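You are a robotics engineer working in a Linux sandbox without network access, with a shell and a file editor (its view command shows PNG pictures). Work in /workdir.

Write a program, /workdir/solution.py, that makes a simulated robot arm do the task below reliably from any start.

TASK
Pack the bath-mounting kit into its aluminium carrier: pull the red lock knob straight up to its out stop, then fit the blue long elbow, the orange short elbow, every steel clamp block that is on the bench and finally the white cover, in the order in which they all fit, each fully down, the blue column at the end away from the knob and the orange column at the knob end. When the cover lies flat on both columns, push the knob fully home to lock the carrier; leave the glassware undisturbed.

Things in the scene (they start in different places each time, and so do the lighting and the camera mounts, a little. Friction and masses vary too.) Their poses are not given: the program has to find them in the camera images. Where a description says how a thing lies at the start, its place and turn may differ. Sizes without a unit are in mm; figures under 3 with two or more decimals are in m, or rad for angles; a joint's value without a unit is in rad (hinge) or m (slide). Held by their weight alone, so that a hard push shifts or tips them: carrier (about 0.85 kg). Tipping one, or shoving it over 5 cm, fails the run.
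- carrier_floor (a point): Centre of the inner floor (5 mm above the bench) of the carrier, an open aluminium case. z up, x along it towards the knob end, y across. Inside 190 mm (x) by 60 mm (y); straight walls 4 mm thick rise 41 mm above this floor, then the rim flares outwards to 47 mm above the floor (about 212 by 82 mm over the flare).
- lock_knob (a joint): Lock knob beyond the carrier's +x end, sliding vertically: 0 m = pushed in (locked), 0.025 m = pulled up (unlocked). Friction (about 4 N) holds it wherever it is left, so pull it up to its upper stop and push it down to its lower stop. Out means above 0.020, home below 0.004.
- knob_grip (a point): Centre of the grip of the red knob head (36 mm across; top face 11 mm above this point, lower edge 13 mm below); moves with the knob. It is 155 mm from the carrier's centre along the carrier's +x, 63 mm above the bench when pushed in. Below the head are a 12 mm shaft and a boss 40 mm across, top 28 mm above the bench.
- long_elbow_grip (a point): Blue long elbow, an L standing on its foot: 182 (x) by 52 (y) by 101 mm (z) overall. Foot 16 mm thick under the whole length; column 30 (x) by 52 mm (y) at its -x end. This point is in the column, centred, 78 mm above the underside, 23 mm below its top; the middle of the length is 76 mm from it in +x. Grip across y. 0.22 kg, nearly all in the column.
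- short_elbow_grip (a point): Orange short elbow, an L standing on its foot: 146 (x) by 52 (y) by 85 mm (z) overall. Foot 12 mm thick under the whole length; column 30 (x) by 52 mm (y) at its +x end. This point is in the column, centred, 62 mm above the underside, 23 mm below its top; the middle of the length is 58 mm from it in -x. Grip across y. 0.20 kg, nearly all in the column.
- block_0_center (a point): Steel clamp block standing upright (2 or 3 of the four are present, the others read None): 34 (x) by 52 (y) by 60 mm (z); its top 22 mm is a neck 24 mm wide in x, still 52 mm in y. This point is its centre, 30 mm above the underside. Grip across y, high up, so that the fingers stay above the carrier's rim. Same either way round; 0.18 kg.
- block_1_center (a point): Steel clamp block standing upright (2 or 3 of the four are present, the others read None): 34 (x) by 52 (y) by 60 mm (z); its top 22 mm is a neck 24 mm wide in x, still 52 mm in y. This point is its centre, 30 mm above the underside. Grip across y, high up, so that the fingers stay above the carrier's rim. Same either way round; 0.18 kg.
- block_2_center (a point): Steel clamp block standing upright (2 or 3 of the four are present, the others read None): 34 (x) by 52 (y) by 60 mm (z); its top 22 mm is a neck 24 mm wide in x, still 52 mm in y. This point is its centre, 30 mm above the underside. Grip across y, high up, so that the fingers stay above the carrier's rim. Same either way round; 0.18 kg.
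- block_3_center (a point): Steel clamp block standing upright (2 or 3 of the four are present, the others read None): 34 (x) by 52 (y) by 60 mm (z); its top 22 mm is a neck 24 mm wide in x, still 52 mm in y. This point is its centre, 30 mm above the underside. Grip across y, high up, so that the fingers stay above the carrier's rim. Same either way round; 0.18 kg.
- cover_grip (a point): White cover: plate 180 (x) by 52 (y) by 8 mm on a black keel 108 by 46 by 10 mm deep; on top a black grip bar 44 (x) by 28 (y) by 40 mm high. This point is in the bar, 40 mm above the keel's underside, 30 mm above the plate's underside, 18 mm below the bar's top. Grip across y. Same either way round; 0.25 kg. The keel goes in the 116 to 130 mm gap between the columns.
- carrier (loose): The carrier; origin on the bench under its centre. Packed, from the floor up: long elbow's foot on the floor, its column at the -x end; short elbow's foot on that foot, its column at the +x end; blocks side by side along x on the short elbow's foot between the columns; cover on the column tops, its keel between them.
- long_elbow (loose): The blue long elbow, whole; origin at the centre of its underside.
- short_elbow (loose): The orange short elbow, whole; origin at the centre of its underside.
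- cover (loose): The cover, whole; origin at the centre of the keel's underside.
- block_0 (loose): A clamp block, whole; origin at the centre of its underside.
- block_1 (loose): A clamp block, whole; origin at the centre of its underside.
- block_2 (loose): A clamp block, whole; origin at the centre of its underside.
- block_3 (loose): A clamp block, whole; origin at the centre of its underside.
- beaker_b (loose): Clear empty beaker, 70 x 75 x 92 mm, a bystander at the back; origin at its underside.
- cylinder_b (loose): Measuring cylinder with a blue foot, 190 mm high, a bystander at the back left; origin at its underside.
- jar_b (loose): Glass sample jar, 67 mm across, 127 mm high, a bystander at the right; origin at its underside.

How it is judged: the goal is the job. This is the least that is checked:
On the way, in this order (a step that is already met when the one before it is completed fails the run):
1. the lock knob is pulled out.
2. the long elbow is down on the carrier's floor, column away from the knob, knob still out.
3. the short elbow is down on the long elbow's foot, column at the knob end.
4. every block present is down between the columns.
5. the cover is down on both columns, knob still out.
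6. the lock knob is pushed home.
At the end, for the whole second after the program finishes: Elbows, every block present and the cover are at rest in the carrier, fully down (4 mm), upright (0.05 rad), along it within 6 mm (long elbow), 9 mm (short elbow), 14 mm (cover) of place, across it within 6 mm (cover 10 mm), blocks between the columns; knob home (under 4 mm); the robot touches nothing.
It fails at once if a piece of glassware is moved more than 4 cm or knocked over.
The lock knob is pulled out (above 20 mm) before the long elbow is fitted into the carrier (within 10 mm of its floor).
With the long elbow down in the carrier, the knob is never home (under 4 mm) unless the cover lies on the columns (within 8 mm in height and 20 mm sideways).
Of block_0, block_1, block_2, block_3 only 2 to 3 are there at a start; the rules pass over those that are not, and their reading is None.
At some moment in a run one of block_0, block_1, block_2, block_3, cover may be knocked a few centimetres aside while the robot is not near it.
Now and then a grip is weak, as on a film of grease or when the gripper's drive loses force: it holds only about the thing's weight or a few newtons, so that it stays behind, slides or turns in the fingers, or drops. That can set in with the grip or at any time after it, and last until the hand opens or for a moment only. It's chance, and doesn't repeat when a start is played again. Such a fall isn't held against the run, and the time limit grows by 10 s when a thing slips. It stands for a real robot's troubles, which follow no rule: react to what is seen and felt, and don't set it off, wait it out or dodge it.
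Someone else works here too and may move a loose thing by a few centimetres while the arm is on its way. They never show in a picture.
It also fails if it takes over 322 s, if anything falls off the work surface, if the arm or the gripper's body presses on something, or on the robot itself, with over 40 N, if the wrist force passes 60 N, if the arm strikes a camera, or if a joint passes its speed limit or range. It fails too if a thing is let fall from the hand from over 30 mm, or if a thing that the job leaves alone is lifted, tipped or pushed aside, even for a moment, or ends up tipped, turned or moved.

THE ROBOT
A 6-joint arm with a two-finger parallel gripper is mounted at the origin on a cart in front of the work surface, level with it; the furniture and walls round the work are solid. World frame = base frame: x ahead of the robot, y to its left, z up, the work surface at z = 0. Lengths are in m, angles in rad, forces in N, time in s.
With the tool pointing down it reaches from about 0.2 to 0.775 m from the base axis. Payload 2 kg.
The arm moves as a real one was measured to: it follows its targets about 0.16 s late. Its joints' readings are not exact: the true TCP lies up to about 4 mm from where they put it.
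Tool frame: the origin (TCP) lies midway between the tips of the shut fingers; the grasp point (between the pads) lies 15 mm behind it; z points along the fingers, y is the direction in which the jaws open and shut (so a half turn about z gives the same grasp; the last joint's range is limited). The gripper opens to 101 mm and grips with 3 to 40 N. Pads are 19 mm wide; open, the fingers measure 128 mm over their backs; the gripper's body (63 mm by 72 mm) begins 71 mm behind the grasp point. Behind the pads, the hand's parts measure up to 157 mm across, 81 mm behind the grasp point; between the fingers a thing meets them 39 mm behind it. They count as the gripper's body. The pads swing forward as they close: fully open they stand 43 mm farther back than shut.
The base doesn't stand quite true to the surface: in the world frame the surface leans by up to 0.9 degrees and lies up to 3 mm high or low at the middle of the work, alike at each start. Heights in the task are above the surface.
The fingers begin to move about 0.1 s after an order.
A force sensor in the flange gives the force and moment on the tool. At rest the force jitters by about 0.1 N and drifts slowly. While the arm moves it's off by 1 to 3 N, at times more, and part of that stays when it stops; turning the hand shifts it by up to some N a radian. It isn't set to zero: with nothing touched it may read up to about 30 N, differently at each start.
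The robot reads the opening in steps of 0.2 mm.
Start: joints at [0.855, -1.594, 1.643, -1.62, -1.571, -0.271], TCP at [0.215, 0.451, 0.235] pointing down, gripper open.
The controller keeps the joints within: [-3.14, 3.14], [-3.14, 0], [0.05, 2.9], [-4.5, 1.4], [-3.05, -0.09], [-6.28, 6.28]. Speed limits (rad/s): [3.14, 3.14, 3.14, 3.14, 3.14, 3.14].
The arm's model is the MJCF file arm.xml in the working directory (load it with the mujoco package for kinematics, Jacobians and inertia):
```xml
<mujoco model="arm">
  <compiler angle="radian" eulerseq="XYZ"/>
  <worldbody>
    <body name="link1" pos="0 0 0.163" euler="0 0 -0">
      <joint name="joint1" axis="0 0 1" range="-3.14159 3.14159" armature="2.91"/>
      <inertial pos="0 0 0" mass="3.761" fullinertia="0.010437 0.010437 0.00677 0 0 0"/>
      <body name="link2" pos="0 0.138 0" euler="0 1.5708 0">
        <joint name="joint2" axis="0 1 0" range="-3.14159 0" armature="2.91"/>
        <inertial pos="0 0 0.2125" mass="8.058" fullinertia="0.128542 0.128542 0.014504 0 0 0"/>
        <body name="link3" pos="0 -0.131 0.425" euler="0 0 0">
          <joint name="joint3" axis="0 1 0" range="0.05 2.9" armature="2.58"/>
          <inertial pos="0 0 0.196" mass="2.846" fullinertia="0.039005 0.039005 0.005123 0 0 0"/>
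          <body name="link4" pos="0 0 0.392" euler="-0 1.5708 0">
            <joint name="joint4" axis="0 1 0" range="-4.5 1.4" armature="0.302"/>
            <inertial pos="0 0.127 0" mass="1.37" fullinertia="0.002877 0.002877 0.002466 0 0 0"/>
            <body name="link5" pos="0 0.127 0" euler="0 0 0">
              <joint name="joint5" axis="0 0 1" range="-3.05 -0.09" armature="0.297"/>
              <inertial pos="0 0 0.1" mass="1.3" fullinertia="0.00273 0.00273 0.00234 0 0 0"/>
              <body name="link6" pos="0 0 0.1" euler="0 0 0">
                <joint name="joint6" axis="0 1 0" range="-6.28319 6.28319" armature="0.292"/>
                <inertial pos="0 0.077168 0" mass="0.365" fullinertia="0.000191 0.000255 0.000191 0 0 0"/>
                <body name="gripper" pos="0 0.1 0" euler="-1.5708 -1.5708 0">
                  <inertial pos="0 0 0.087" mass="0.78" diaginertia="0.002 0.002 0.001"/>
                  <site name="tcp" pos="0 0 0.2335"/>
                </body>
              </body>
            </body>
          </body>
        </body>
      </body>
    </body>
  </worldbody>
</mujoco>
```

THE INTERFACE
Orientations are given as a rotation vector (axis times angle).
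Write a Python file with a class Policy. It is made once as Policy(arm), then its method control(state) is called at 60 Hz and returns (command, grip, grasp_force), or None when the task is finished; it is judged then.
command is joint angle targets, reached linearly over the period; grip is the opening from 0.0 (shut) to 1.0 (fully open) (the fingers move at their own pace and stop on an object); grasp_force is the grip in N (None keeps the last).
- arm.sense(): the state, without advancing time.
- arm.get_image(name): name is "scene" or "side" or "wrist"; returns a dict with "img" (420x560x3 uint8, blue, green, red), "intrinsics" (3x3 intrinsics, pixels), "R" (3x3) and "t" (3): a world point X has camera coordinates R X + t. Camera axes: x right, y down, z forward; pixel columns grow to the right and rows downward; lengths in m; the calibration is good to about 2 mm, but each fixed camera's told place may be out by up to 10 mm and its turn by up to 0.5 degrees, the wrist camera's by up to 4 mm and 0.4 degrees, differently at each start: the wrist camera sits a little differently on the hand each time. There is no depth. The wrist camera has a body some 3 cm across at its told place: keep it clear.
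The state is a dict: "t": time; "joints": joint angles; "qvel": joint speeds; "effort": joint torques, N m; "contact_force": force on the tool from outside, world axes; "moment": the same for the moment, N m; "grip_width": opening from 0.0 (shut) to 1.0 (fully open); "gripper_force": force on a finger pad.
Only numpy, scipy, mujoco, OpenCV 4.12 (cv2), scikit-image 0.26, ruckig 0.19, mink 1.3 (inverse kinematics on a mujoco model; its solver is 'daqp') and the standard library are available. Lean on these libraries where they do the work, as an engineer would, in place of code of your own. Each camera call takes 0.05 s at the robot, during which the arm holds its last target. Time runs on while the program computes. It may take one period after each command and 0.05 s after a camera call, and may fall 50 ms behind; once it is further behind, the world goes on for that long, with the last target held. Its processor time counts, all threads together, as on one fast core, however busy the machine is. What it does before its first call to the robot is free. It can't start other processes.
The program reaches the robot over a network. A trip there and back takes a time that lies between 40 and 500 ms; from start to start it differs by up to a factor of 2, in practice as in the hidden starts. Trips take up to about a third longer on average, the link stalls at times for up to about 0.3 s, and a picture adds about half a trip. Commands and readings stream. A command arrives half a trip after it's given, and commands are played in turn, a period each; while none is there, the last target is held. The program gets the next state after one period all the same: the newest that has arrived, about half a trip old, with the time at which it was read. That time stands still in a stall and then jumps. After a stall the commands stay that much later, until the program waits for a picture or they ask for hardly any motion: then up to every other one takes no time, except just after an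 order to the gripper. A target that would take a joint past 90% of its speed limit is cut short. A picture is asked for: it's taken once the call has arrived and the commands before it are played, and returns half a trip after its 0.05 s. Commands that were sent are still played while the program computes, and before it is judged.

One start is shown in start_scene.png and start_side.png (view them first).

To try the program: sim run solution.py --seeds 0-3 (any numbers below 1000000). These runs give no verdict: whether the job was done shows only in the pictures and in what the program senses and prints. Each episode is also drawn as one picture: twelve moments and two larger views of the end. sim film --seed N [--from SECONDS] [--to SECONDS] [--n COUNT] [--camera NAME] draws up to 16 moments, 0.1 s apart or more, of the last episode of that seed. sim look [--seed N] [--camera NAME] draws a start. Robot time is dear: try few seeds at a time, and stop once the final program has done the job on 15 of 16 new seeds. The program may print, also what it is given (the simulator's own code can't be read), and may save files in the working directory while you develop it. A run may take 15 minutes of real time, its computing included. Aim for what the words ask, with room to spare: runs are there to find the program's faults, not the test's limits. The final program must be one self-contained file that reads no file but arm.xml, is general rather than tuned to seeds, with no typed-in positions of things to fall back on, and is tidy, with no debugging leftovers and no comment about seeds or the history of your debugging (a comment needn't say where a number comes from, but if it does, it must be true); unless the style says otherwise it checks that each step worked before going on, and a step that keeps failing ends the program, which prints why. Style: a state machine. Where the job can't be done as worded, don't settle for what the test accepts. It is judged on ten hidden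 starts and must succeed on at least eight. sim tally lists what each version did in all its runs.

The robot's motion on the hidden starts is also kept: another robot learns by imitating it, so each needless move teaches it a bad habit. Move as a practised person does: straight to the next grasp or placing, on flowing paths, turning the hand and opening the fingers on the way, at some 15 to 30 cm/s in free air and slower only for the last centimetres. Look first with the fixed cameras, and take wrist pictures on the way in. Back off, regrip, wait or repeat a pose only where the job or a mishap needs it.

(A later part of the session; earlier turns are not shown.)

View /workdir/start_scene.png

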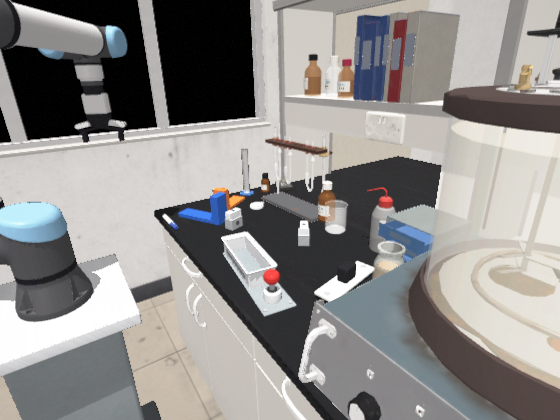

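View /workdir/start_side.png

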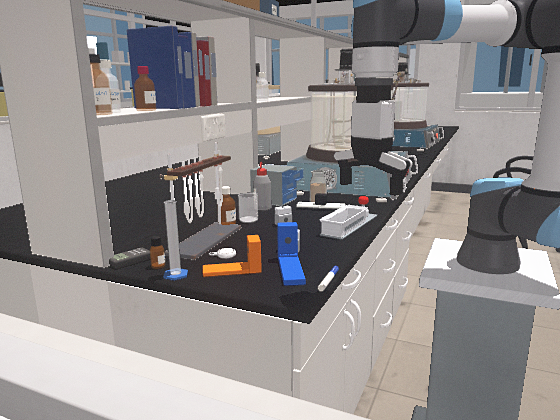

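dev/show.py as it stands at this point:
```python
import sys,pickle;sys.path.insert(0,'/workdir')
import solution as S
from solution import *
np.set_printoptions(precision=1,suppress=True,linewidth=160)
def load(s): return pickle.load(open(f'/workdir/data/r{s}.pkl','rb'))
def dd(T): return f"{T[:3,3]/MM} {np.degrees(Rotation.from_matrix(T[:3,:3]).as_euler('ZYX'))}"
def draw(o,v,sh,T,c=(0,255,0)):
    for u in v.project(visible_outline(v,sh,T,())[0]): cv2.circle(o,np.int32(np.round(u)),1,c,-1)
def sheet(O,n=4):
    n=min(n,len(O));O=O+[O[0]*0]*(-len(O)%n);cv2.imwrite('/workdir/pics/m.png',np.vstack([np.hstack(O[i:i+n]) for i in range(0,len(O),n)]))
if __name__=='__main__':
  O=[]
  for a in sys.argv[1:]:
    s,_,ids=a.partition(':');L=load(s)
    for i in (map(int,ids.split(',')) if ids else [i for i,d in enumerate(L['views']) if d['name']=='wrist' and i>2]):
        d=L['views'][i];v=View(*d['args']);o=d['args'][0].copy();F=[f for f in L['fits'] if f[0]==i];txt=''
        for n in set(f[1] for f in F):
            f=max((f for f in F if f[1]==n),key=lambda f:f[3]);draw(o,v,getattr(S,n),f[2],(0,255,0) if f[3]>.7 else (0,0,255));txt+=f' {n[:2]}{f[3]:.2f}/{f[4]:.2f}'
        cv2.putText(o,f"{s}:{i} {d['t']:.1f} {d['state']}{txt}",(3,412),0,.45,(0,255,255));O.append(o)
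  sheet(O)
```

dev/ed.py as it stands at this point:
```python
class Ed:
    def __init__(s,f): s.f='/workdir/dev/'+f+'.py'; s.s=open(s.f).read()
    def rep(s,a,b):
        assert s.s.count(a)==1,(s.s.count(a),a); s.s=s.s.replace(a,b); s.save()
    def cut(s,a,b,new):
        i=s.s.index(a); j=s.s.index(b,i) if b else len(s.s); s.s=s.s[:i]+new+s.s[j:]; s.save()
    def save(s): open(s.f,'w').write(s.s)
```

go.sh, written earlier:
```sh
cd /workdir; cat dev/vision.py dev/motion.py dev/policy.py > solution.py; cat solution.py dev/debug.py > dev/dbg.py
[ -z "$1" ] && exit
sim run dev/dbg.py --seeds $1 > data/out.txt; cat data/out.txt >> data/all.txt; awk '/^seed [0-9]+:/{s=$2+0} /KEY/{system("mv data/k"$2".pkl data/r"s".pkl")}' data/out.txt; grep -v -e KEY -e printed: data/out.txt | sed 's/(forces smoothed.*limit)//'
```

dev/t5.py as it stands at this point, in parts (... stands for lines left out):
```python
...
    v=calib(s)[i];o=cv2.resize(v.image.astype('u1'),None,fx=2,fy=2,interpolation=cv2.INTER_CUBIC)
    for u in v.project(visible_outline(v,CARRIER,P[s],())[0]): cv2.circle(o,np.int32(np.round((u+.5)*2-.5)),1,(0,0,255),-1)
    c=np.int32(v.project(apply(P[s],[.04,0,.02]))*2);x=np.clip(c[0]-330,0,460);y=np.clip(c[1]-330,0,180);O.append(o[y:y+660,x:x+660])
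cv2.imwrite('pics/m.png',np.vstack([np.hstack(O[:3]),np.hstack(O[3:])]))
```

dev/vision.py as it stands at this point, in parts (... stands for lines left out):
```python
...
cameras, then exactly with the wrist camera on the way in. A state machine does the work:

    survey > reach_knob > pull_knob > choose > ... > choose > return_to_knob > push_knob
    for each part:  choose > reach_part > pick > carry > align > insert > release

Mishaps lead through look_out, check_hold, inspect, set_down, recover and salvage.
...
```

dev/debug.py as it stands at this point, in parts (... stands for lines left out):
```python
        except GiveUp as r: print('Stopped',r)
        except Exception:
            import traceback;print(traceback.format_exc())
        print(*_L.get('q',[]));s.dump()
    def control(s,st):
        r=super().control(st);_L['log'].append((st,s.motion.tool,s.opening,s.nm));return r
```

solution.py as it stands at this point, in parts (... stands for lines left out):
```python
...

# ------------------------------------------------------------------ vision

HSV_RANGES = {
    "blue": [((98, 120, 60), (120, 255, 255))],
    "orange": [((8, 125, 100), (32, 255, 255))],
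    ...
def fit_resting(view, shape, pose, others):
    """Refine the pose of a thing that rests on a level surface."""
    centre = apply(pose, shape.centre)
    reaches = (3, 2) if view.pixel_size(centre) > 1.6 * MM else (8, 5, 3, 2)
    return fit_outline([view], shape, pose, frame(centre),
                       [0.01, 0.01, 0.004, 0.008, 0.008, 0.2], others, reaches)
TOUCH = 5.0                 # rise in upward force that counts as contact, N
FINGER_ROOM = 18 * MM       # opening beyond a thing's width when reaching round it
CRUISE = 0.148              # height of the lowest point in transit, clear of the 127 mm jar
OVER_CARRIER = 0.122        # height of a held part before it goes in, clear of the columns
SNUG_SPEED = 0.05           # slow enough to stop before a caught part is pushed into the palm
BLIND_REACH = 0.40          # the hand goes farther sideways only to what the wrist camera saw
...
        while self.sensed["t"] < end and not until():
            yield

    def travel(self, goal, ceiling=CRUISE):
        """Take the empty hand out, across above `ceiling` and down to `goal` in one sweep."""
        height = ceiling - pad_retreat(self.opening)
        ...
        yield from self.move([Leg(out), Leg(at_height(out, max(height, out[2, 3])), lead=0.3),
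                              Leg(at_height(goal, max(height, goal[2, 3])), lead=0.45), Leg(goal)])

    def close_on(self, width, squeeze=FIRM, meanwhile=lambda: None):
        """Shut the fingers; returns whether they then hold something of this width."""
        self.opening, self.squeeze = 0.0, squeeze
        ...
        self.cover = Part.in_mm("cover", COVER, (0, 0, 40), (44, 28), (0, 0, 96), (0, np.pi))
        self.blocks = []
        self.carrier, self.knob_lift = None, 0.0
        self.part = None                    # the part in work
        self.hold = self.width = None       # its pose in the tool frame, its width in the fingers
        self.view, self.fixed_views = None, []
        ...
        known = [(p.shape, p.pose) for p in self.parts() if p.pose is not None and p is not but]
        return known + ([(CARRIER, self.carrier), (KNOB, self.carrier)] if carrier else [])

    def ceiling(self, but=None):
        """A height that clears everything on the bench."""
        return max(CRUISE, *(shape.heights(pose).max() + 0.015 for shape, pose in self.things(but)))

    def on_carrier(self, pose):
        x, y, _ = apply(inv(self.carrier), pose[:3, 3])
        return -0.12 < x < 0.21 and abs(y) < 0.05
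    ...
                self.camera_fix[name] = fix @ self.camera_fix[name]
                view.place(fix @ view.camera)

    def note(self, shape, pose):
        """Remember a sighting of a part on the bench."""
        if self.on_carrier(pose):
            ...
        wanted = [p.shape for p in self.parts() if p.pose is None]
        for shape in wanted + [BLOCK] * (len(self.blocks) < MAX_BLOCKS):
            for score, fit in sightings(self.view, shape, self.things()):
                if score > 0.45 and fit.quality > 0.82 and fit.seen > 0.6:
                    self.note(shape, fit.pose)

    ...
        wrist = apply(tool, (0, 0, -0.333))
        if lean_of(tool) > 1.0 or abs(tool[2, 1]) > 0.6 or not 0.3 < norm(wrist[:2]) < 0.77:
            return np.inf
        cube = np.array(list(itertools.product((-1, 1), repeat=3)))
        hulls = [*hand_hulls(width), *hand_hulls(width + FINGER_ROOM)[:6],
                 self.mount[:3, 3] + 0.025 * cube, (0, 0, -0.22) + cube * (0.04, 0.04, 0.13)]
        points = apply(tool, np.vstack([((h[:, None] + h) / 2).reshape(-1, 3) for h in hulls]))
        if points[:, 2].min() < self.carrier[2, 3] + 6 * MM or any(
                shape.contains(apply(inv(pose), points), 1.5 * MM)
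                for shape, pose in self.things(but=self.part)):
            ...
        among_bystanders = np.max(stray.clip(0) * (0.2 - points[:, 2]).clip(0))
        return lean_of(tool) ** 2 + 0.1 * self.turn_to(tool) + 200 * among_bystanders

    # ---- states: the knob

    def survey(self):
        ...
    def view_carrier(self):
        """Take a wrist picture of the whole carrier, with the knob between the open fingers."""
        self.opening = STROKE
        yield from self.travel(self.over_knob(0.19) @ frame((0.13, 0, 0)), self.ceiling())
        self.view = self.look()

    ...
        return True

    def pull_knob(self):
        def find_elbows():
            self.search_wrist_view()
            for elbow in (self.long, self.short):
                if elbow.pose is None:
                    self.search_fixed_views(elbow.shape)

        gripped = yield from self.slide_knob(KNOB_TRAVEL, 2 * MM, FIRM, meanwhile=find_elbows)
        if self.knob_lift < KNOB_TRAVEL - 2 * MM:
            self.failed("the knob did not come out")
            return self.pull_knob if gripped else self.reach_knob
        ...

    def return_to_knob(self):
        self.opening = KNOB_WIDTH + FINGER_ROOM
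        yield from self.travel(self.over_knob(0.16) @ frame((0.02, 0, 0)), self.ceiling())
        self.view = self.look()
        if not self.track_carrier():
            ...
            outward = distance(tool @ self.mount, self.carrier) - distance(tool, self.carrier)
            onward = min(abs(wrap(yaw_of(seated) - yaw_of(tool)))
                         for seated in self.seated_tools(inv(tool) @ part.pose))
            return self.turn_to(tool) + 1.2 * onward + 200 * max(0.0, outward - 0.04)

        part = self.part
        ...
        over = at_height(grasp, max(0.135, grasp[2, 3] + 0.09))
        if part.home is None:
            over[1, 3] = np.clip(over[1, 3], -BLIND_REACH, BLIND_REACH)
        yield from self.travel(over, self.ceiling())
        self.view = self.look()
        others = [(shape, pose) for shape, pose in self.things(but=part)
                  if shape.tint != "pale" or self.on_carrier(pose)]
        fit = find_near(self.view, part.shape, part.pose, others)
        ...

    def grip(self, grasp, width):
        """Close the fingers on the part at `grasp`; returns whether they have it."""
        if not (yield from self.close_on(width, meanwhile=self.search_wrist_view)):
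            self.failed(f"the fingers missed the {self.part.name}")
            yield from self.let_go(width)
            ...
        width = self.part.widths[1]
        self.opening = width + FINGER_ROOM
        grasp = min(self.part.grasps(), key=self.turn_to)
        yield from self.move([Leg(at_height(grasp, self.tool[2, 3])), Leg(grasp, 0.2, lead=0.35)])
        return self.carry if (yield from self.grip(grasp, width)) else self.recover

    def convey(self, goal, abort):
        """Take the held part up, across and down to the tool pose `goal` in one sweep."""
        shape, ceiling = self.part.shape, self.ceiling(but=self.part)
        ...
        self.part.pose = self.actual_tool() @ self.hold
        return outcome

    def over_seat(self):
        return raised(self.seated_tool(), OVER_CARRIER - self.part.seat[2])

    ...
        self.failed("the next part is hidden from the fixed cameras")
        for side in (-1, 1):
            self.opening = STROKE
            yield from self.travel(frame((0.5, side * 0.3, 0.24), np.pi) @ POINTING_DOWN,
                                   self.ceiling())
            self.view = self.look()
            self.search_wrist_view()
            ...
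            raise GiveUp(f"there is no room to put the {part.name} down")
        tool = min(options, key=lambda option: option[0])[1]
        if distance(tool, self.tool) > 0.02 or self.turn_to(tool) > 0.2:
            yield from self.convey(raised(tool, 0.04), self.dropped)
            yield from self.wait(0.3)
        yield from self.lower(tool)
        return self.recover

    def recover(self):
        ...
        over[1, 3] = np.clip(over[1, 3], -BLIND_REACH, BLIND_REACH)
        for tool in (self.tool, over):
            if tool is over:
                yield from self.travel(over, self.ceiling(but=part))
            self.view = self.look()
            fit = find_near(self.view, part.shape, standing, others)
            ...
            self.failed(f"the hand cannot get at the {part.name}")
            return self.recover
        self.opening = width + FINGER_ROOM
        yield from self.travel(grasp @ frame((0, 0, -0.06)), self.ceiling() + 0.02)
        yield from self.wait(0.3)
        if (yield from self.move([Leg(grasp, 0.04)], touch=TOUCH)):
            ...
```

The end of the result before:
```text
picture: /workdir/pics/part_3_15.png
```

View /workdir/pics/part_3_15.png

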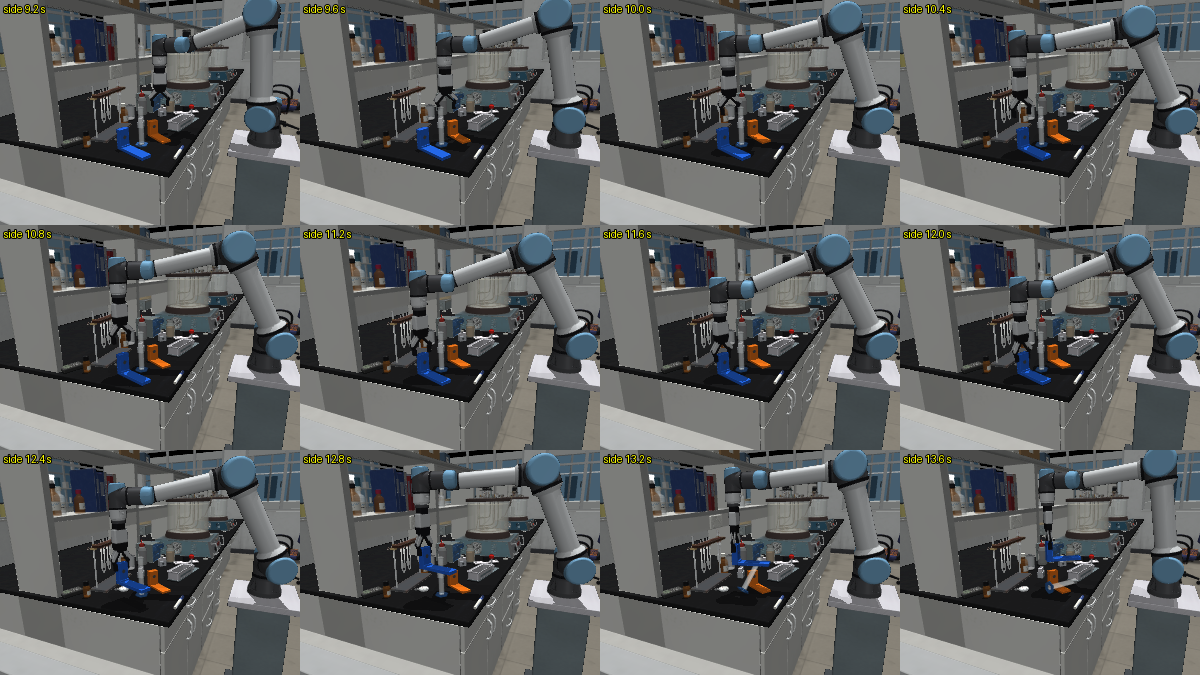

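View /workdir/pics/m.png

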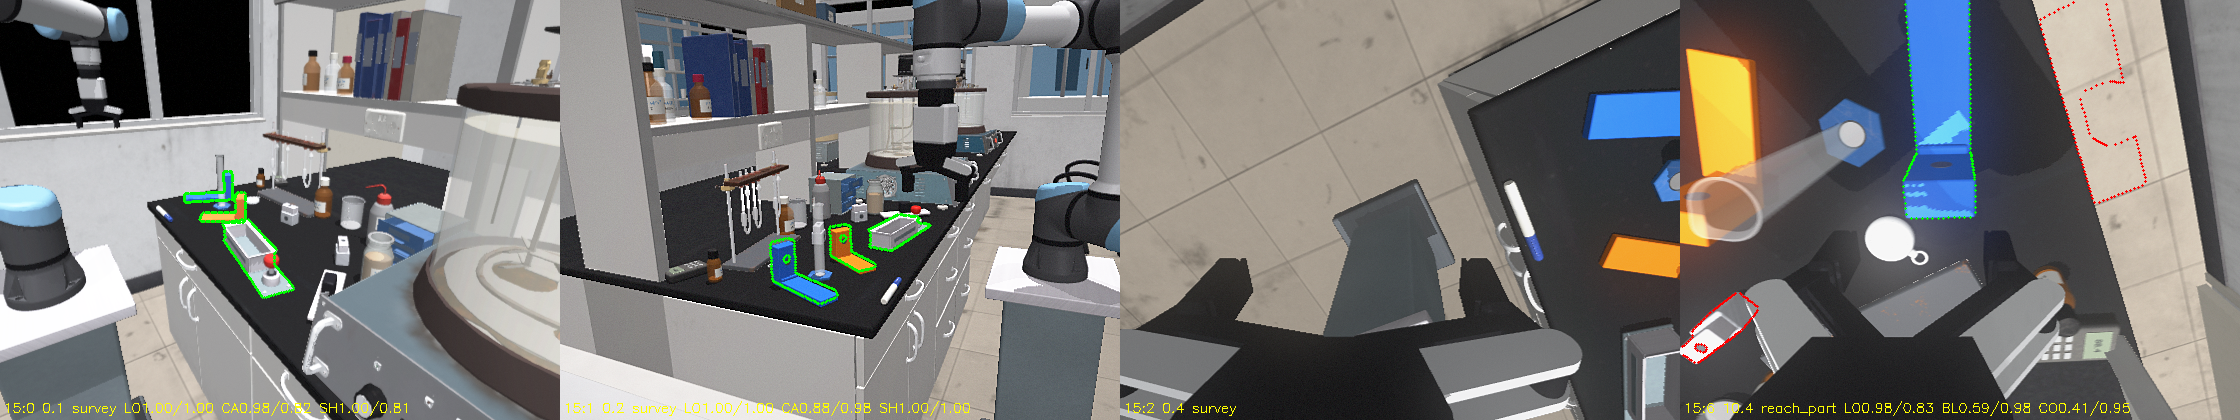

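```bash
cd /workdir; mkdir -p data/looks; for i in $(seq 19 48); do cp $(sim look --seed $i | cut -d' ' -f2) data/looks/$i.png; done; python -c "
import cv2,numpy as np
I=[cv2.putText(cv2.resize(cv2.imread(f'data/looks/{i}.png')[135:340,140:430],None,fx=1.5,fy=1.5,interpolation=cv2.INTER_CUBIC),str(i),(5,20),0,.7,(0,0,255),2) for i in range(19,49)]
cv2.imwrite('pics/m.png',np.vstack([np.hstack(I[i:i+5]) for i in range(0,30,5)]))"
```

View /workdir/pics/m.png

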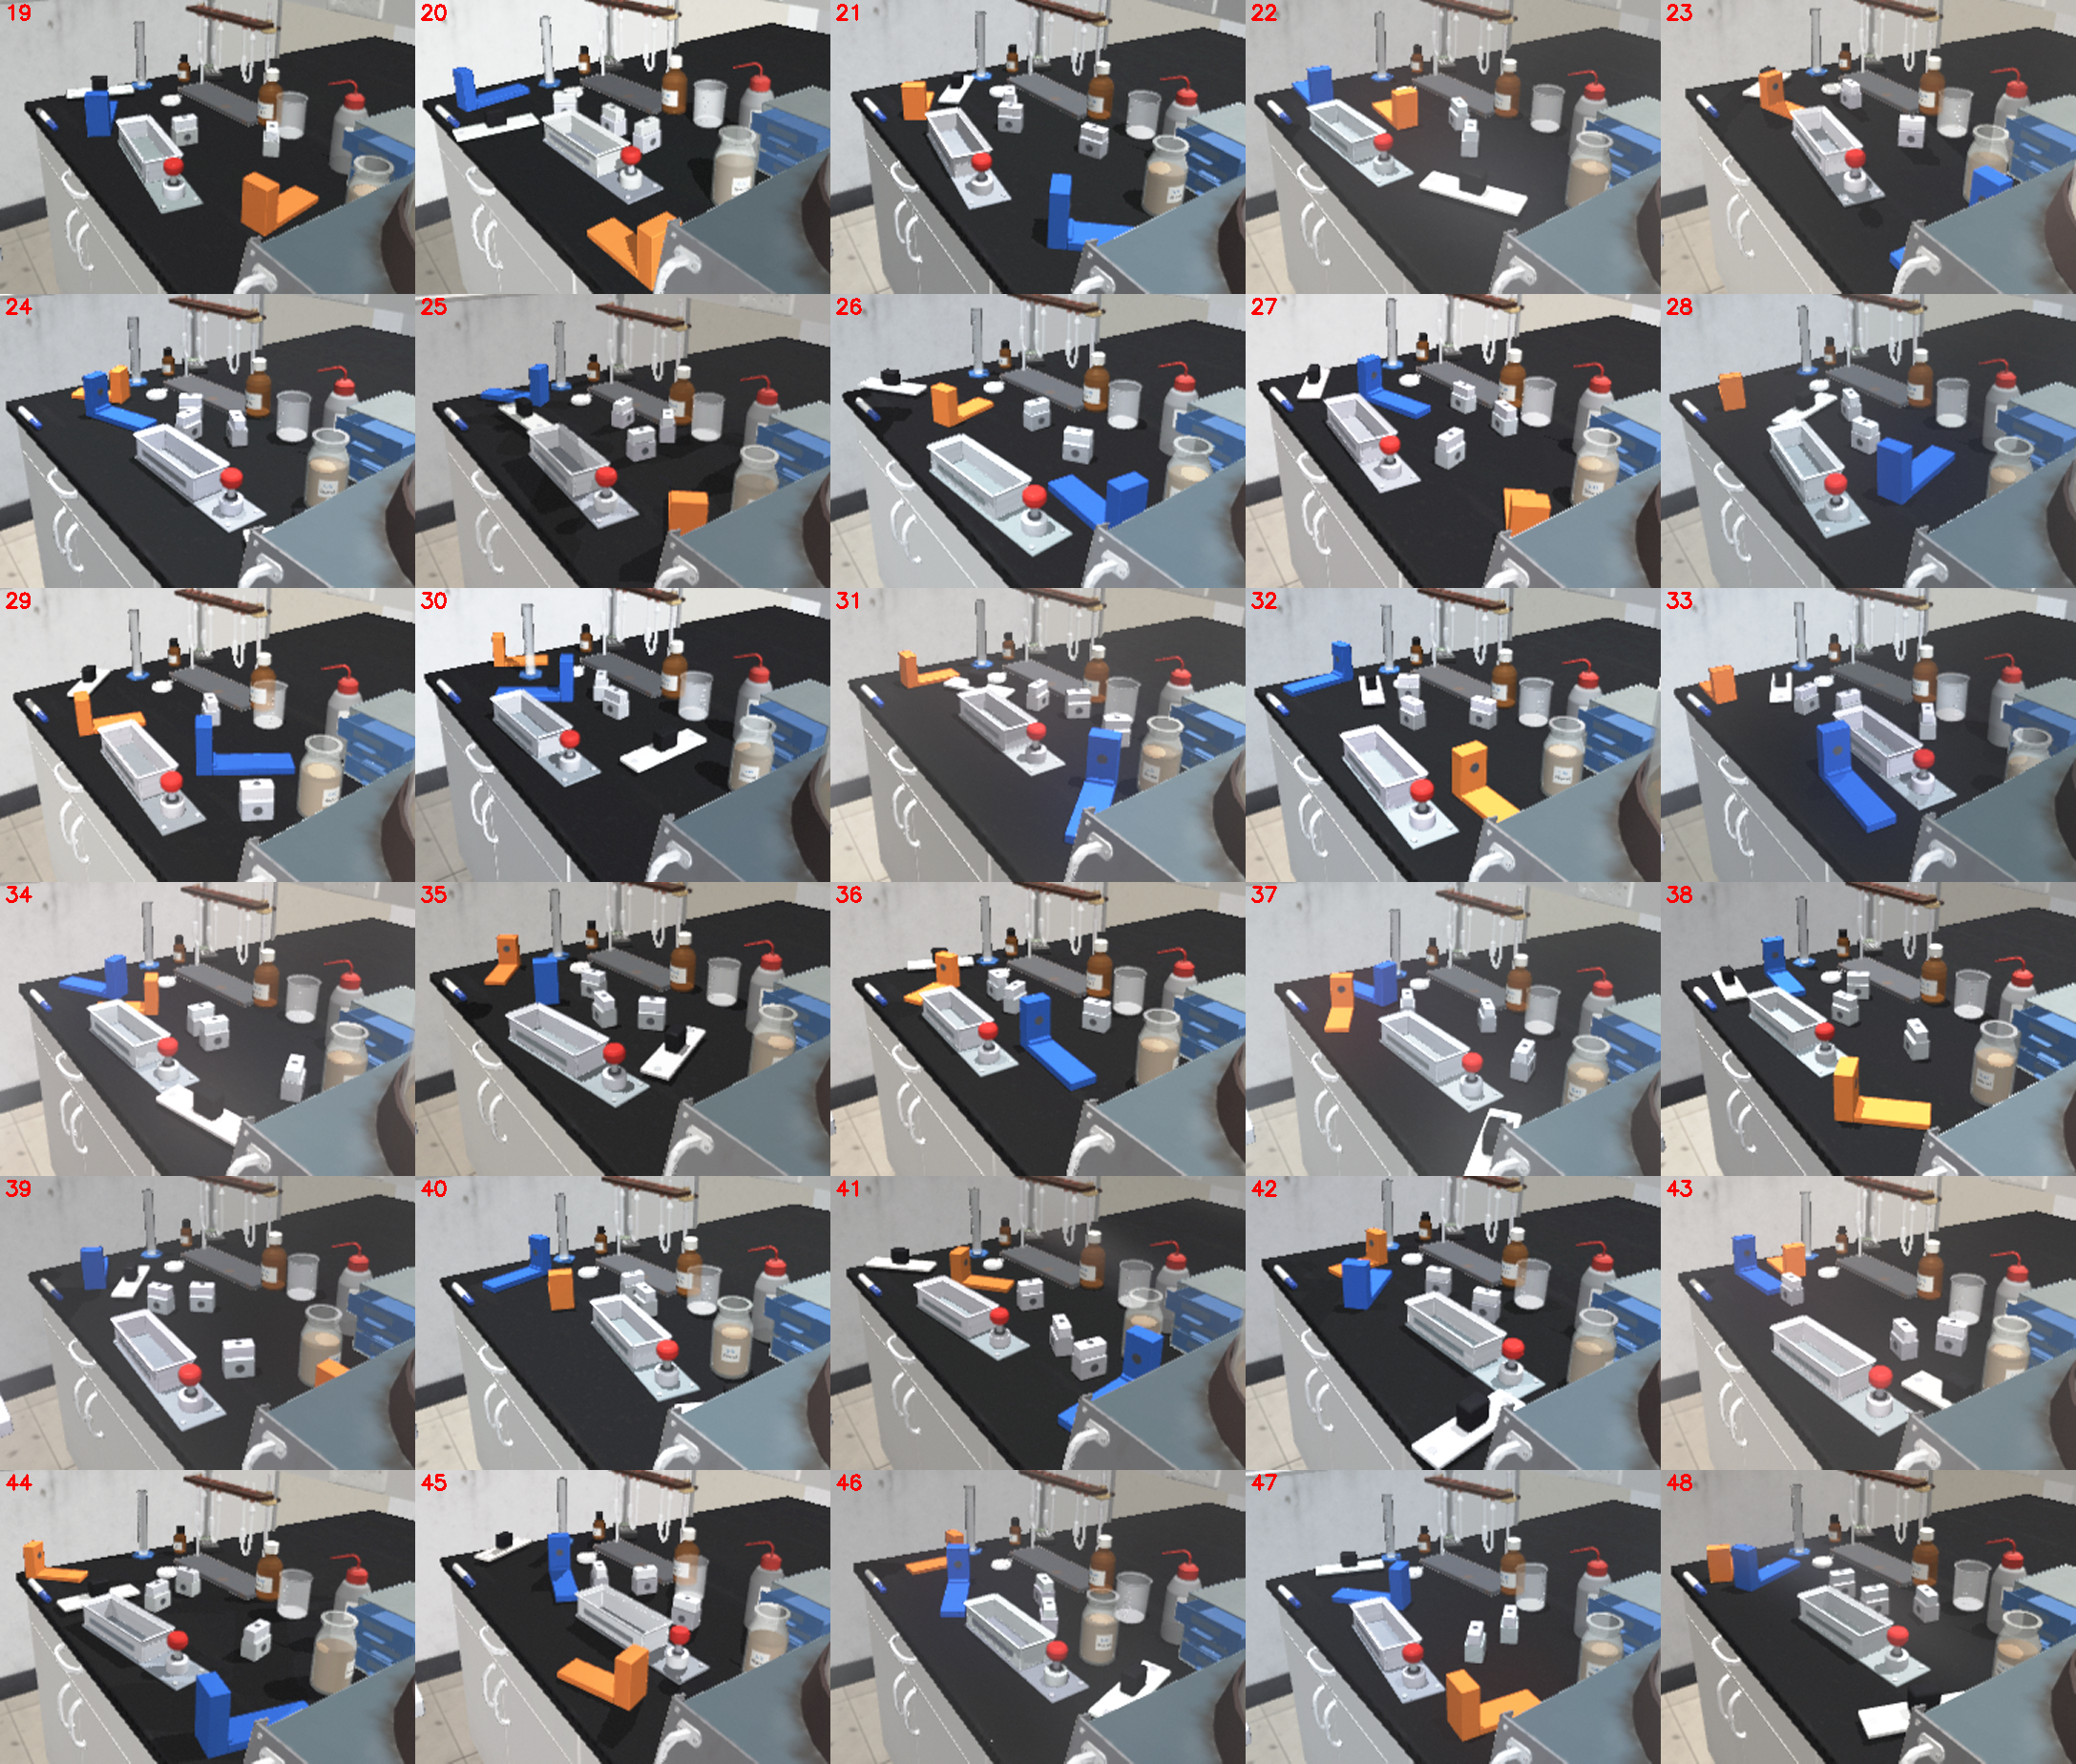

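```bash
cd /workdir/dev; cat >> vision.py <<'E'


def find_cylinder(view, others):
    """The measuring cylinder's blue foot: (place, width of the patch), or None."""
    hulls = [hull for shape, pose in others if shape is LONG for hull in apply(pose, shape.corners)]
    elbow = view.paint(np.zeros_like(view.mask("blue")), hulls, 1)
    mask = view.mask("blue") * (view.free > 0) * (1 - cv2.dilate(elbow, np.ones((9, 9))))
    mask = cv2.morphologyEx(mask, cv2.MORPH_CLOSE, np.ones((5, 5)))
    feet = []
    for contour in cv2.findContours(mask, cv2.RETR_EXTERNAL, cv2.CHAIN_APPROX_NONE)[0]:
        middle, sides, _ = cv2.minAreaRect(contour)
        place = view.on_level(middle, 5 * MM)
        narrow, wide = np.sort(sides) * view.pixel_size(place)
        if in_reach(place * 0.93) and place[1] > 0 and narrow > 18 * MM and 0.035 < wide < 0.09:
            feet.append((place, wide))
    return max(feet, key=lambda foot: foot[1], default=None)
E
bash go.sh; python - <<'E'
from show import *
O=[]
for s in range(4,19):
    L=load(s);P=next(d['parts'][0][1] for d in L['views'] if d['parts'][0][1] is not None);r=[]
    for i,d in enumerate(L['views']):
        v=View(*d['args']);Q=d['parts'][0][1];Q=P if Q is None else Q
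        if d['state']=='reach_part' or i<4 or d['name']!='wrist':
            c=find_cylinder(v,[(LONG,Q)])
            if c or i<2: r.append(f"{i}{d['name'][:2]} "+('%d,%d/%d'%(*c[0][:2]/MM,c[1]/MM) if c else '-'))
    print(s,' | '.join(r))
    S=[d for d in L['views'] if d['name']=='side']
    if len(S)>1 and s>5: O.append(cv2.absdiff(S[0]['args'][0],S[-1]['args'][0])[130:350,100:440])
sheet(O)
L=load(13);a=View(*L['views'][20]['args']);b=View(*L['views'][0]['args'])
print(a.on_level([[48,5],[122,255]],.008))
L=load(7);a=View(*L['views'][6]['args']);b=View(*L['views'][0]['args']);c=View(*L['views'][1]['args'])
for z in(.14,.16,.18,.2): print(b.on_level([[400,272]],z))
cv2.imwrite('../pics/m2.png',np.hstack([b.image,a.image]))
E
```

View /workdir/pics/m.png

View /workdir/pics/m2.png

```text
4 0sc 625,359/56 | 1si 620,395/56 | 11wr 636,363/67 | 14si 629,378/57
5 0sc 665,323/55 | 1si 673,354/47 | 2wr 541,258/68 | 5wr 673,342/62 | 9wr 344,230/45 | 14si 669,352/58
6 0sc 673,342/52 | 1si 671,336/60 | 6wr 672,333/69 | 16wr 674,329/67 | 18wr 345,228/46
7 0sc - | 1si 691,365/61 | 8wr 699,351/65 | 16si 690,358/62 | 17wr 673,344/49
8 0sc - | 1si 671,369/58 | 9si 665,392/57 | 19si 665,392/57 | 22wr 674,380/64
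9 0sc - | 1si 657,393/58 | 6wr 681,343/59 | 8wr 684,340/67 | 15si 677,351/60 | 19si 677,351/60
10 0sc - | 1si 666,366/62 | 6wr 681,332/66 | 12wr 675,310/58 | 15si 674,343/63 | 16wr 676,309/57 | 19si 674,343/63 | 20wr 680,330/67
11 0sc - | 1si 680,351/56 | 8wr 662,350/56 | 10wr 668,334/55 | 12sc 660,327/56 | 13si 660,356/57 | 14wr 662,341/64 | 17si 661,357/55 | 21si 660,356/57 | 22wr 653,352/59
12 0sc - | 1si 679,375/62 | 6wr 672,350/57 | 15si 673,371/62 | 16wr 679,357/62
13 0sc - | 1si 682,376/66 | 3wr 482,34/48 | 16wr 692,363/54 | 19si 686,376/66 | 22sc 697,364/66 | 23si 686,376/66
14 0sc - | 1si 674,343/60 | 6wr 678,324/65 | 13wr 672,323/57 | 16si 669,335/61 | 19wr 664,324/56
15 0sc - | 1si - | 2wr 529,249/55 | 6wr 546,247/62 | 8wr 503,229/78
16 0sc - | 1si 690,352/60 | 12wr 679,350/64 | 15si 681,361/60
17 0sc 675,359/57 | 1si 676,359/63 | 8wr 668,353/67 | 10wr 676,357/64 | 15si 675,369/62 | 16wr 678,356/62
18 0sc - | 1si 666,386/61 | 8wr 679,358/58 | 17si 676,369/62 | 18wr 663,355/55
[[ 0.3 -0.5  0. ]
 [ 0.7 -0.5  0. ]]
[[ 0.5 -0.5  0.1]]
[[ 0.5 -0.5  0.2]]
[[ 0.5 -0.6  0.2]]
[[ 0.4 -0.6  0.2]]
```

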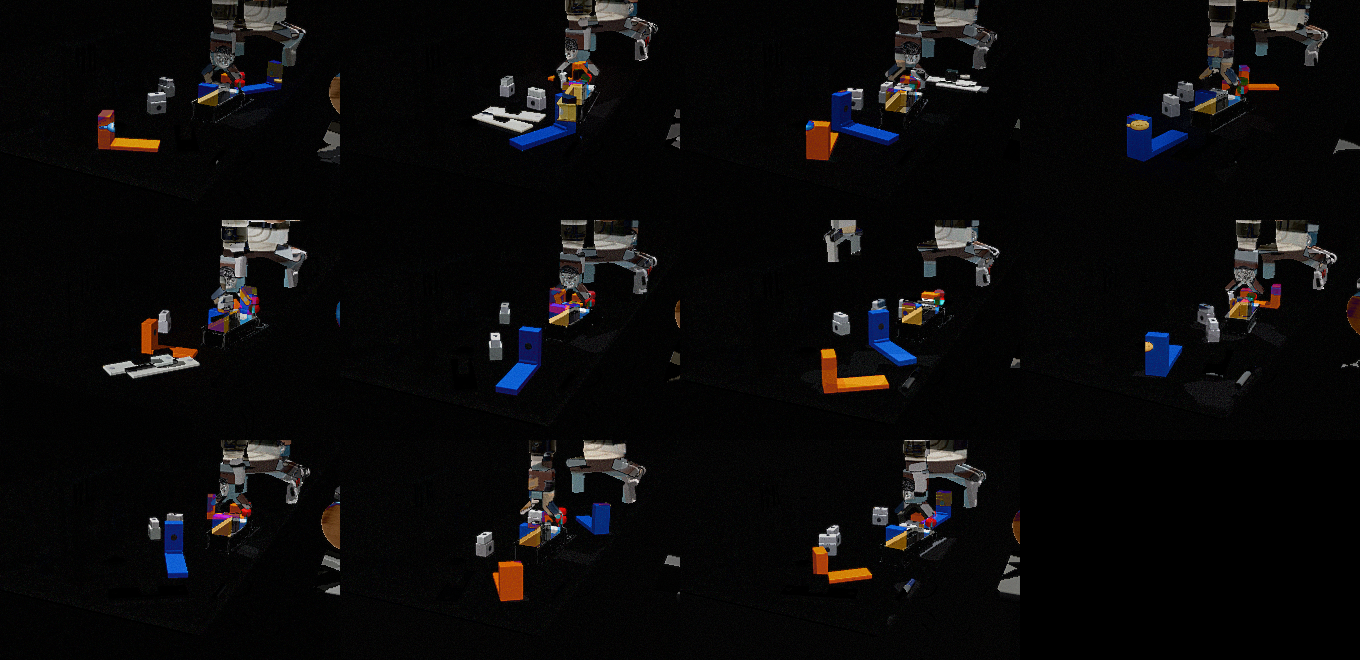

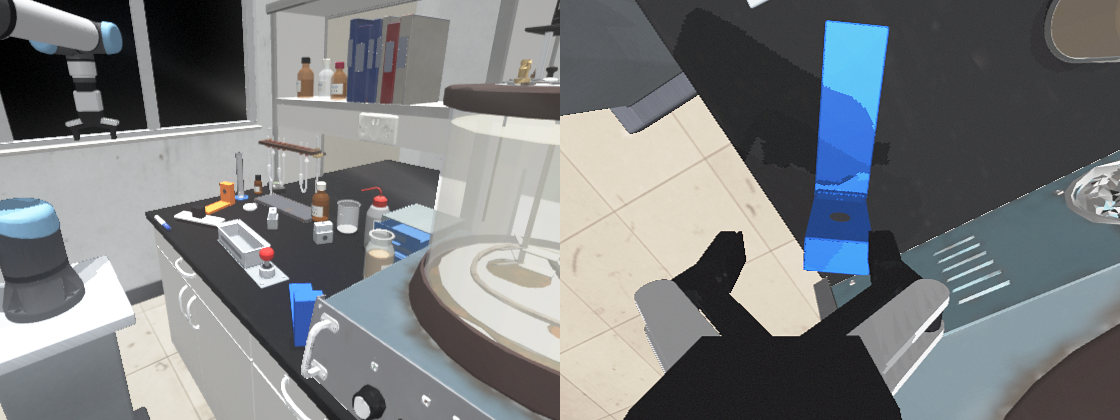

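```bash
cd /workdir/dev; python - <<'E'
from show import *
for s,a,b in((14,11.3,16.2),(7,26,31),(14,58,61)):
    print(s,[(nm[:3],round(f)) for (nm,f),_ in itertools.groupby((r[3],round(r[0]['gripper_force'])) for r in load(s)['log'] if a<r[0]['t']<b)])
R=[]
for s in (7,9,12,13,14,16,17,18):
    L=load(s)
    for i,d in enumerate(L['views']):
        if d['part']=='cover' and d['state'] in('reach_part','align'):
            v=View(*d['args']);T=max((f for f in L['fits'] if f[0]==i and f[1]=='COVER'),key=lambda f:f[3])[2]
            p,o,sg,_=visible_outline(v,COVER,T,());off,fd=find_edges(v.channel('pale'),v.project(p),unit((o@v.R.T)[:,:2]),sg,4);l=apply(inv(T),p)/MM
            print(s,d['state'],[np.round(np.percentile(off[m&fd],[15,50,85]),1) for m in ((sg<0)&(l[:,2]<22),(sg<0)&(abs(l[:,2]-38)<15),(sg<0)&(l[:,2]>54),sg>0) if (m&fd).any()],fd.mean().round(2))
E
python - <<'E'
from ed import Ed
v=Ed('vision')
v.cut("def find_cylinder",None,'''def find_cylinder(view, others):
    """Where the measuring cylinder stands, going by its blue foot, or None."""
    hulls = [hull for shape, pose in others if shape is LONG for hull in apply(pose, shape.corners)]
    elbow = view.paint(np.zeros_like(view.mask("blue")), hulls, 1) > 0
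    mask = cv2.morphologyEx(view.mask("blue") * (view.free > 0), cv2.MORPH_CLOSE, np.ones((5, 5)))
    count, labels, stats, _ = cv2.connectedComponentsWithStats(mask)
    for label in set(range(1, count)) - set(labels[elbow]):
        if stats[label, cv2.CC_STAT_AREA] < 40:
            continue
        pixels = np.float32(np.argwhere(labels == label)[:, ::-1])
        middle, sides, _ = cv2.minAreaRect(pixels)
        place = view.on_level(middle, 5 * MM)
        narrow, wide = np.sort(sides) * view.pixel_size(place)
        if in_reach(place * 0.93) and place[1] > 0 and narrow > 18 * MM and 0.052 < wide < 0.085:
            if view.pixel_size(place) < NEAR_PIXEL:
                flat = np.float32(view.on_level(pixels, 5 * MM)[:, :2] / MM)
                place[:2] = np.array(cv2.minEnclosingCircle(flat)[0]) * MM
            return place
    return None
''')
v.rep("> 1.6 * MM else","> NEAR_PIXEL else")
v.rep("HSV_RANGES = {","NEAR_PIXEL = 1.6 * MM    # a pixel covers less than this in a close view, more in a fixed camera\nHSV_RANGES = {")
p=Ed('policy')
p.cut("    def travel(self","    def close_on",'''    def hand_points(self, opening):
        """Points on the hand, the camera and the wrist, in the tool frame."""
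        cube = np.array(list(itertools.product((-1, 1), repeat=3)))
        hulls = [*hand_hulls(opening), self.mount[:3, 3] + 0.02 * cube,
                 (0, 0, -0.25) + cube * (0.04, 0.04, 0.1)]
        return np.vstack([((h[:, None] + h) / 2)[np.triu_indices(len(h))] for h in hulls])

''')
p.cut("        cube = np.array(list(itertools.product((-1, 1), repeat=3)))\n        hulls = [*hand_hulls(width)","        if points[:, 2].min()","""        points = apply(tool, np.vstack([self.hand_points(width + w) for w in (0, FINGER_ROOM)]))
        if self.cylinder is not None and self.cylinder_gap(points) < 5 * MM:
            return np.inf
""")
p.cut("    def convey(self","    def over_seat","")
p.rep("    # ---- states: the knob",'''    # ---- ways across the bench

    def cylinder_gap(self, points):
        """The room between points and the measuring cylinder. Until that has been seen, it
        may stand anywhere on the left."""
        low = points[points[:, 2] < OVER_CYLINDER - 0.012]
        if self.cylinder is None:
            return np.min(0.15 - low[:, 1], initial=np.inf)
        return np.min(norm((low - self.cylinder)[:, :2], axis=1), initial=np.inf) - CYLINDER_RADIUS

    def sweep(self, goal, body, pivot=(0, 0, 0), abort=lambda: False):
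        """Go up, across and down to `goal` in one sweep, no higher than it takes for `body`
        (points in the tool frame) to clear what stands on the bench."""
        def lifted(tool, height):
            return raised(tool, max(0.0, height - apply(tool, body)[:, 2].min()))

        def gap(tool):
            return self.cylinder_gap(apply(tool, body))

        tops = [shape.heights(pose).max() + 0.015
                for shape, pose in self.things(but=None if self.hold is None else self.part)]
        cruise = max(CRUISE, *tops)
        ends = [gap(raised(tool, h)) for tool in (self.tool, goal) for h in (0, 0.03)]
        wanted = min(CYLINDER_ROOM, min(ends) - 4 * MM)
        for height, lead in ((cruise, 0.43), (OVER_CYLINDER, 0.43), (OVER_CYLINDER, 0.2)):
            height = max(height, cruise)
            legs = [Leg(lifted(self.tool, height)), Leg(lifted(goal, height), lead=lead),
                    Leg(goal, lead=lead)]
            pose_at, duration = self.motion.path(legs, pivot)
            if all(gap(pose_at(t)) >= wanted for t in np.arange(0, duration, 0.08)):
                break
        return (yield from self.move(legs, pivot, abort))

    def travel(self, goal, exactly=False):
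        """Take the empty hand to `goal`; a mere viewpoint is raised if the cylinder is near."""
        if lean_of(self.tool) > 0.2:
            yield from self.move([Leg(self.tool @ frame((0, 0, -0.05)))])
        hand = self.hand_points(self.opening)
        if not exactly and self.cylinder_gap(apply(goal, hand)) < CYLINDER_ROOM:
            goal = at_height(goal, OVER_CYLINDER - pad_retreat(self.opening))
        yield from self.sweep(goal, hand)

    def convey(self, goal, abort):
        """Take the held part to the tool pose `goal`, turning it about its middle."""
        shape = self.part.shape
        body = np.vstack([self.hand_points(self.width), apply(self.hold, shape.points[::2])])
        outcome = yield from self.sweep(goal, body, apply(self.hold, shape.centre), abort)
        self.part.pose = self.actual_tool() @ self.hold
        return outcome

    # ---- states: the knob''')
p.cut("    def ceiling(self","    def on_carrier","")
p.rep("@ frame((0.13, 0, 0)), self.ceiling())","@ frame((0.13, 0, 0)))")
p.rep("@ frame((0.02, 0, 0)), self.ceiling())","@ frame((0.02, 0, 0)))")
p.rep("self.travel(over, self.ceiling())\n        self.view = self.look()\n","self.travel(over)\n        self.view = self.look()\n        self.locate_cylinder(self.view)\n")
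p.rep("self.travel(over, self.ceiling(but=part))","self.travel(over)")
p.rep("self.ceiling() + 0.02)","exactly=True)")
p.rep('''            yield from self.travel(frame((0.5, side * 0.3, 0.24), np.pi) @ POINTING_DOWN,
                                   self.ceiling())''','''            yield from self.travel(min((frame((0.5, side * 0.3, 0.24), yaw) @ POINTING_DOWN
                                        for yaw in (0, np.pi)), key=self.turn_to))''')
p.rep("OVER_CARRIER = ","OVER_CYLINDER = 0.215       # the same near the 190 mm measuring cylinder\nCYLINDER_RADIUS, CYLINDER_ROOM = 0.017, 0.035\nOVER_CARRIER = ")
p.rep("        self.part = None                    #","        self.cylinder = None                # where the tallest piece of glassware stands\n        self.part = None                    #")
p.rep("    def note(self",'''    def locate_cylinder(self, view):
        place = find_cylinder(view, self.things())
        if place is not None:
            self.cylinder = place

    def note(self''')
p.rep('''                    self.search_fixed_views(elbow.shape)
''','''                    self.search_fixed_views(elbow.shape)
            for view in self.fixed_views:
                self.locate_cylinder(view)
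''')
p.s=p.s.replace("find_elbows","study_pictures");p.save()
p.rep("            return self.turn_to(tool) + 1.2 * onward + 200 * max(0.0, outward - 0.04)","""            cramped = max(0.0, outward - 0.04) + max(
                0.0, CYLINDER_ROOM - self.cylinder_gap(apply(tool, self.hand_points(self.opening))))
            return self.turn_to(tool) + 1.2 * onward + 200 * cramped""")
p.rep('''        yield from self.move([Leg(at_height(grasp, self.tool[2, 3])), Leg(grasp, 0.2, lead=0.35)])
''','''        room = self.cylinder_gap(apply(grasp, self.hand_points(self.opening)))
        if self.cylinder is not None and room < 0.012:
            self.opening -= FINGER_ROOM / 2
        yield from self.move([Leg(at_height(grasp, self.tool[2, 3])),
                              Leg(grasp, 0.2, lead=0.35 if room > CYLINDER_ROOM else 0.2)])
''')
p.rep('''        if not (yield from self.close_on(width, meanwhile=self.search_wrist_view)):''','''        def study_pictures():
            if self.part is self.long and self.cover.pose is None:
                self.search_fixed_views(COVER)
            else:
                self.search_wrist_view()

        if not (yield from self.close_on(width, meanwhile=study_pictures)):''')
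p.rep("fit.quality > 0.82 and fit.seen > 0.6","fit.quality > 0.76 and fit.seen > 0.6")
p.rep('''raised(tool, 0.04), self.dropped)''','''raised(tool, 0.06), self.dropped)''')
p.rep("        yield from self.lower(tool)\n","        yield from self.lower(tool, 0.05)\n")
d=Ed('debug')
d.rep("        print(*_L.get('q',[]));s.dump()","        print(*_L.get('q',[]));s.nm='end';s.look_around();s.look();s.dump()")
E
bash go.sh
```

```text
14 [('car', 23), ('car', 22), ('car', 23), ('car', 24), ('car', 23), ('ali', 23), ('ins', 23), ('ins', 17), ('ins', 15), ('ins', 14), ('ins', 17), ('ins', 18), ('ins', 10), ('rel', 11)]
7 [('pic', 0), ('car', 17), ('car', 23), ('car', 24), ('car', 23), ('ali', 23), ('ins', 26), ('ins', 16), ('ins', 15), ('ins', 14), ('ins', 13), ('ins', 16), ('ins', 17), ('rel', 13), ('rel', 10), ('rel', 11), ('rel', 0)]
14 [('pus', 0), ('pus', 11), ('pus', 10), ('pus', 11), ('pus', 12), ('pus', 11), ('pus', 10), ('pus', 0)]
7 reach_part [array([-0.6,  0. ,  0.1]), array([-1.2, -0.9, -0.3]), array([-0.6, -0.3, -0. ]), array([-0. ,  0.2,  0.4])] 1.0
7 align [array([-1.3, -0.9,  0.2]), array([-1.6, -1.5, -1.3]), array([-0.5, -0.1,  0.1])] 1.0
9 reach_part [array([-0.3, -0.1, -0.1]), array([-1.7, -0.6,  0.1]), array([-1.1, -1. , -0.9]), array([-0.4,  0.2,  0.5])] 0.99
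9 align [array([-0.4, -0.1, -0. ]), array([-1.1, -0.8, -0.7]), array([-0.5, -0. ,  0.2])] 1.0
12 reach_part [array([-1.3, -0.2,  0.1]), array([-1.6, -0.8,  0.1]), array([-0.4, -0.2, -0.1]), array([-0.1,  0.2,  0.5])] 0.99
12 align [array([-1.8, -1.8,  0.4]), array([-3.3, -3. , -2.5]), array([-0.6, -0. ,  0.4])] 1.0
13 reach_part [array([-0.5, -0. ,  0.3]), array([-1.5, -0.9,  0.2]), array([-1.2, -1. , -0.6]), array([-0.1,  0.2,  0.4])] 1.0
13 align [array([-0.1, -0.1,  0.1]), array([-0.6, -0.5, -0.3]), array([-1.2, -0.1,  0.2])] 0.98
14 reach_part [array([-0.8,  0. ,  0.2]), array([-0.6, -0.2,  0.1]), array([-1.1, -0. ,  0.2]), array([-0.1,  0.1,  0.5])] 1.0
14 align [array([-0.4, -0.3, -0.1]), array([-0.7, -0.6, -0.6]), array([-1.1, -0.2,  0.1])] 1.0
16 reach_part [array([0. , 0.4, 0.5]), array([-0.8, -0.4,  0.3]), array([-1.6, -0.7, -0.6]), array([-0.2,  0.1,  0.4])] 1.0
16 align [array([-0.3, -0.2, -0.1]), array([-0.7, -0.7, -0.6]), array([-3.2, -3.2, -3.2]), array([-1.3, -0.2,  0.1])] 1.0
17 reach_part [array([-0.5,  0.1,  0.2]), array([-1.4, -0.9, -0.1]), array([-1.1, -0.6, -0.4]), array([-0.1,  0.2,  0.4])] 0.99
17 align [array([-1.4, -1.4, -0.1]), array([-1.6, -1.5, -1.4]), array([-1.5, -1.5, -1.5]), array([-0.5, -0.2,  0. ])] 1.0
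18 reach_part [array([-0.5, -0.2,  0. ]), array([-0.9, -0.8, -0.6]), array([-1. , -0. ,  0.2]), array([-0.1,  0.2,  0.4])] 1.0
18 align [array([-0.4, -0.3,  0.1]), array([-1.1, -0.8, -0.7]), array([-0.7, -0.1,  0.1])] 0.95
```

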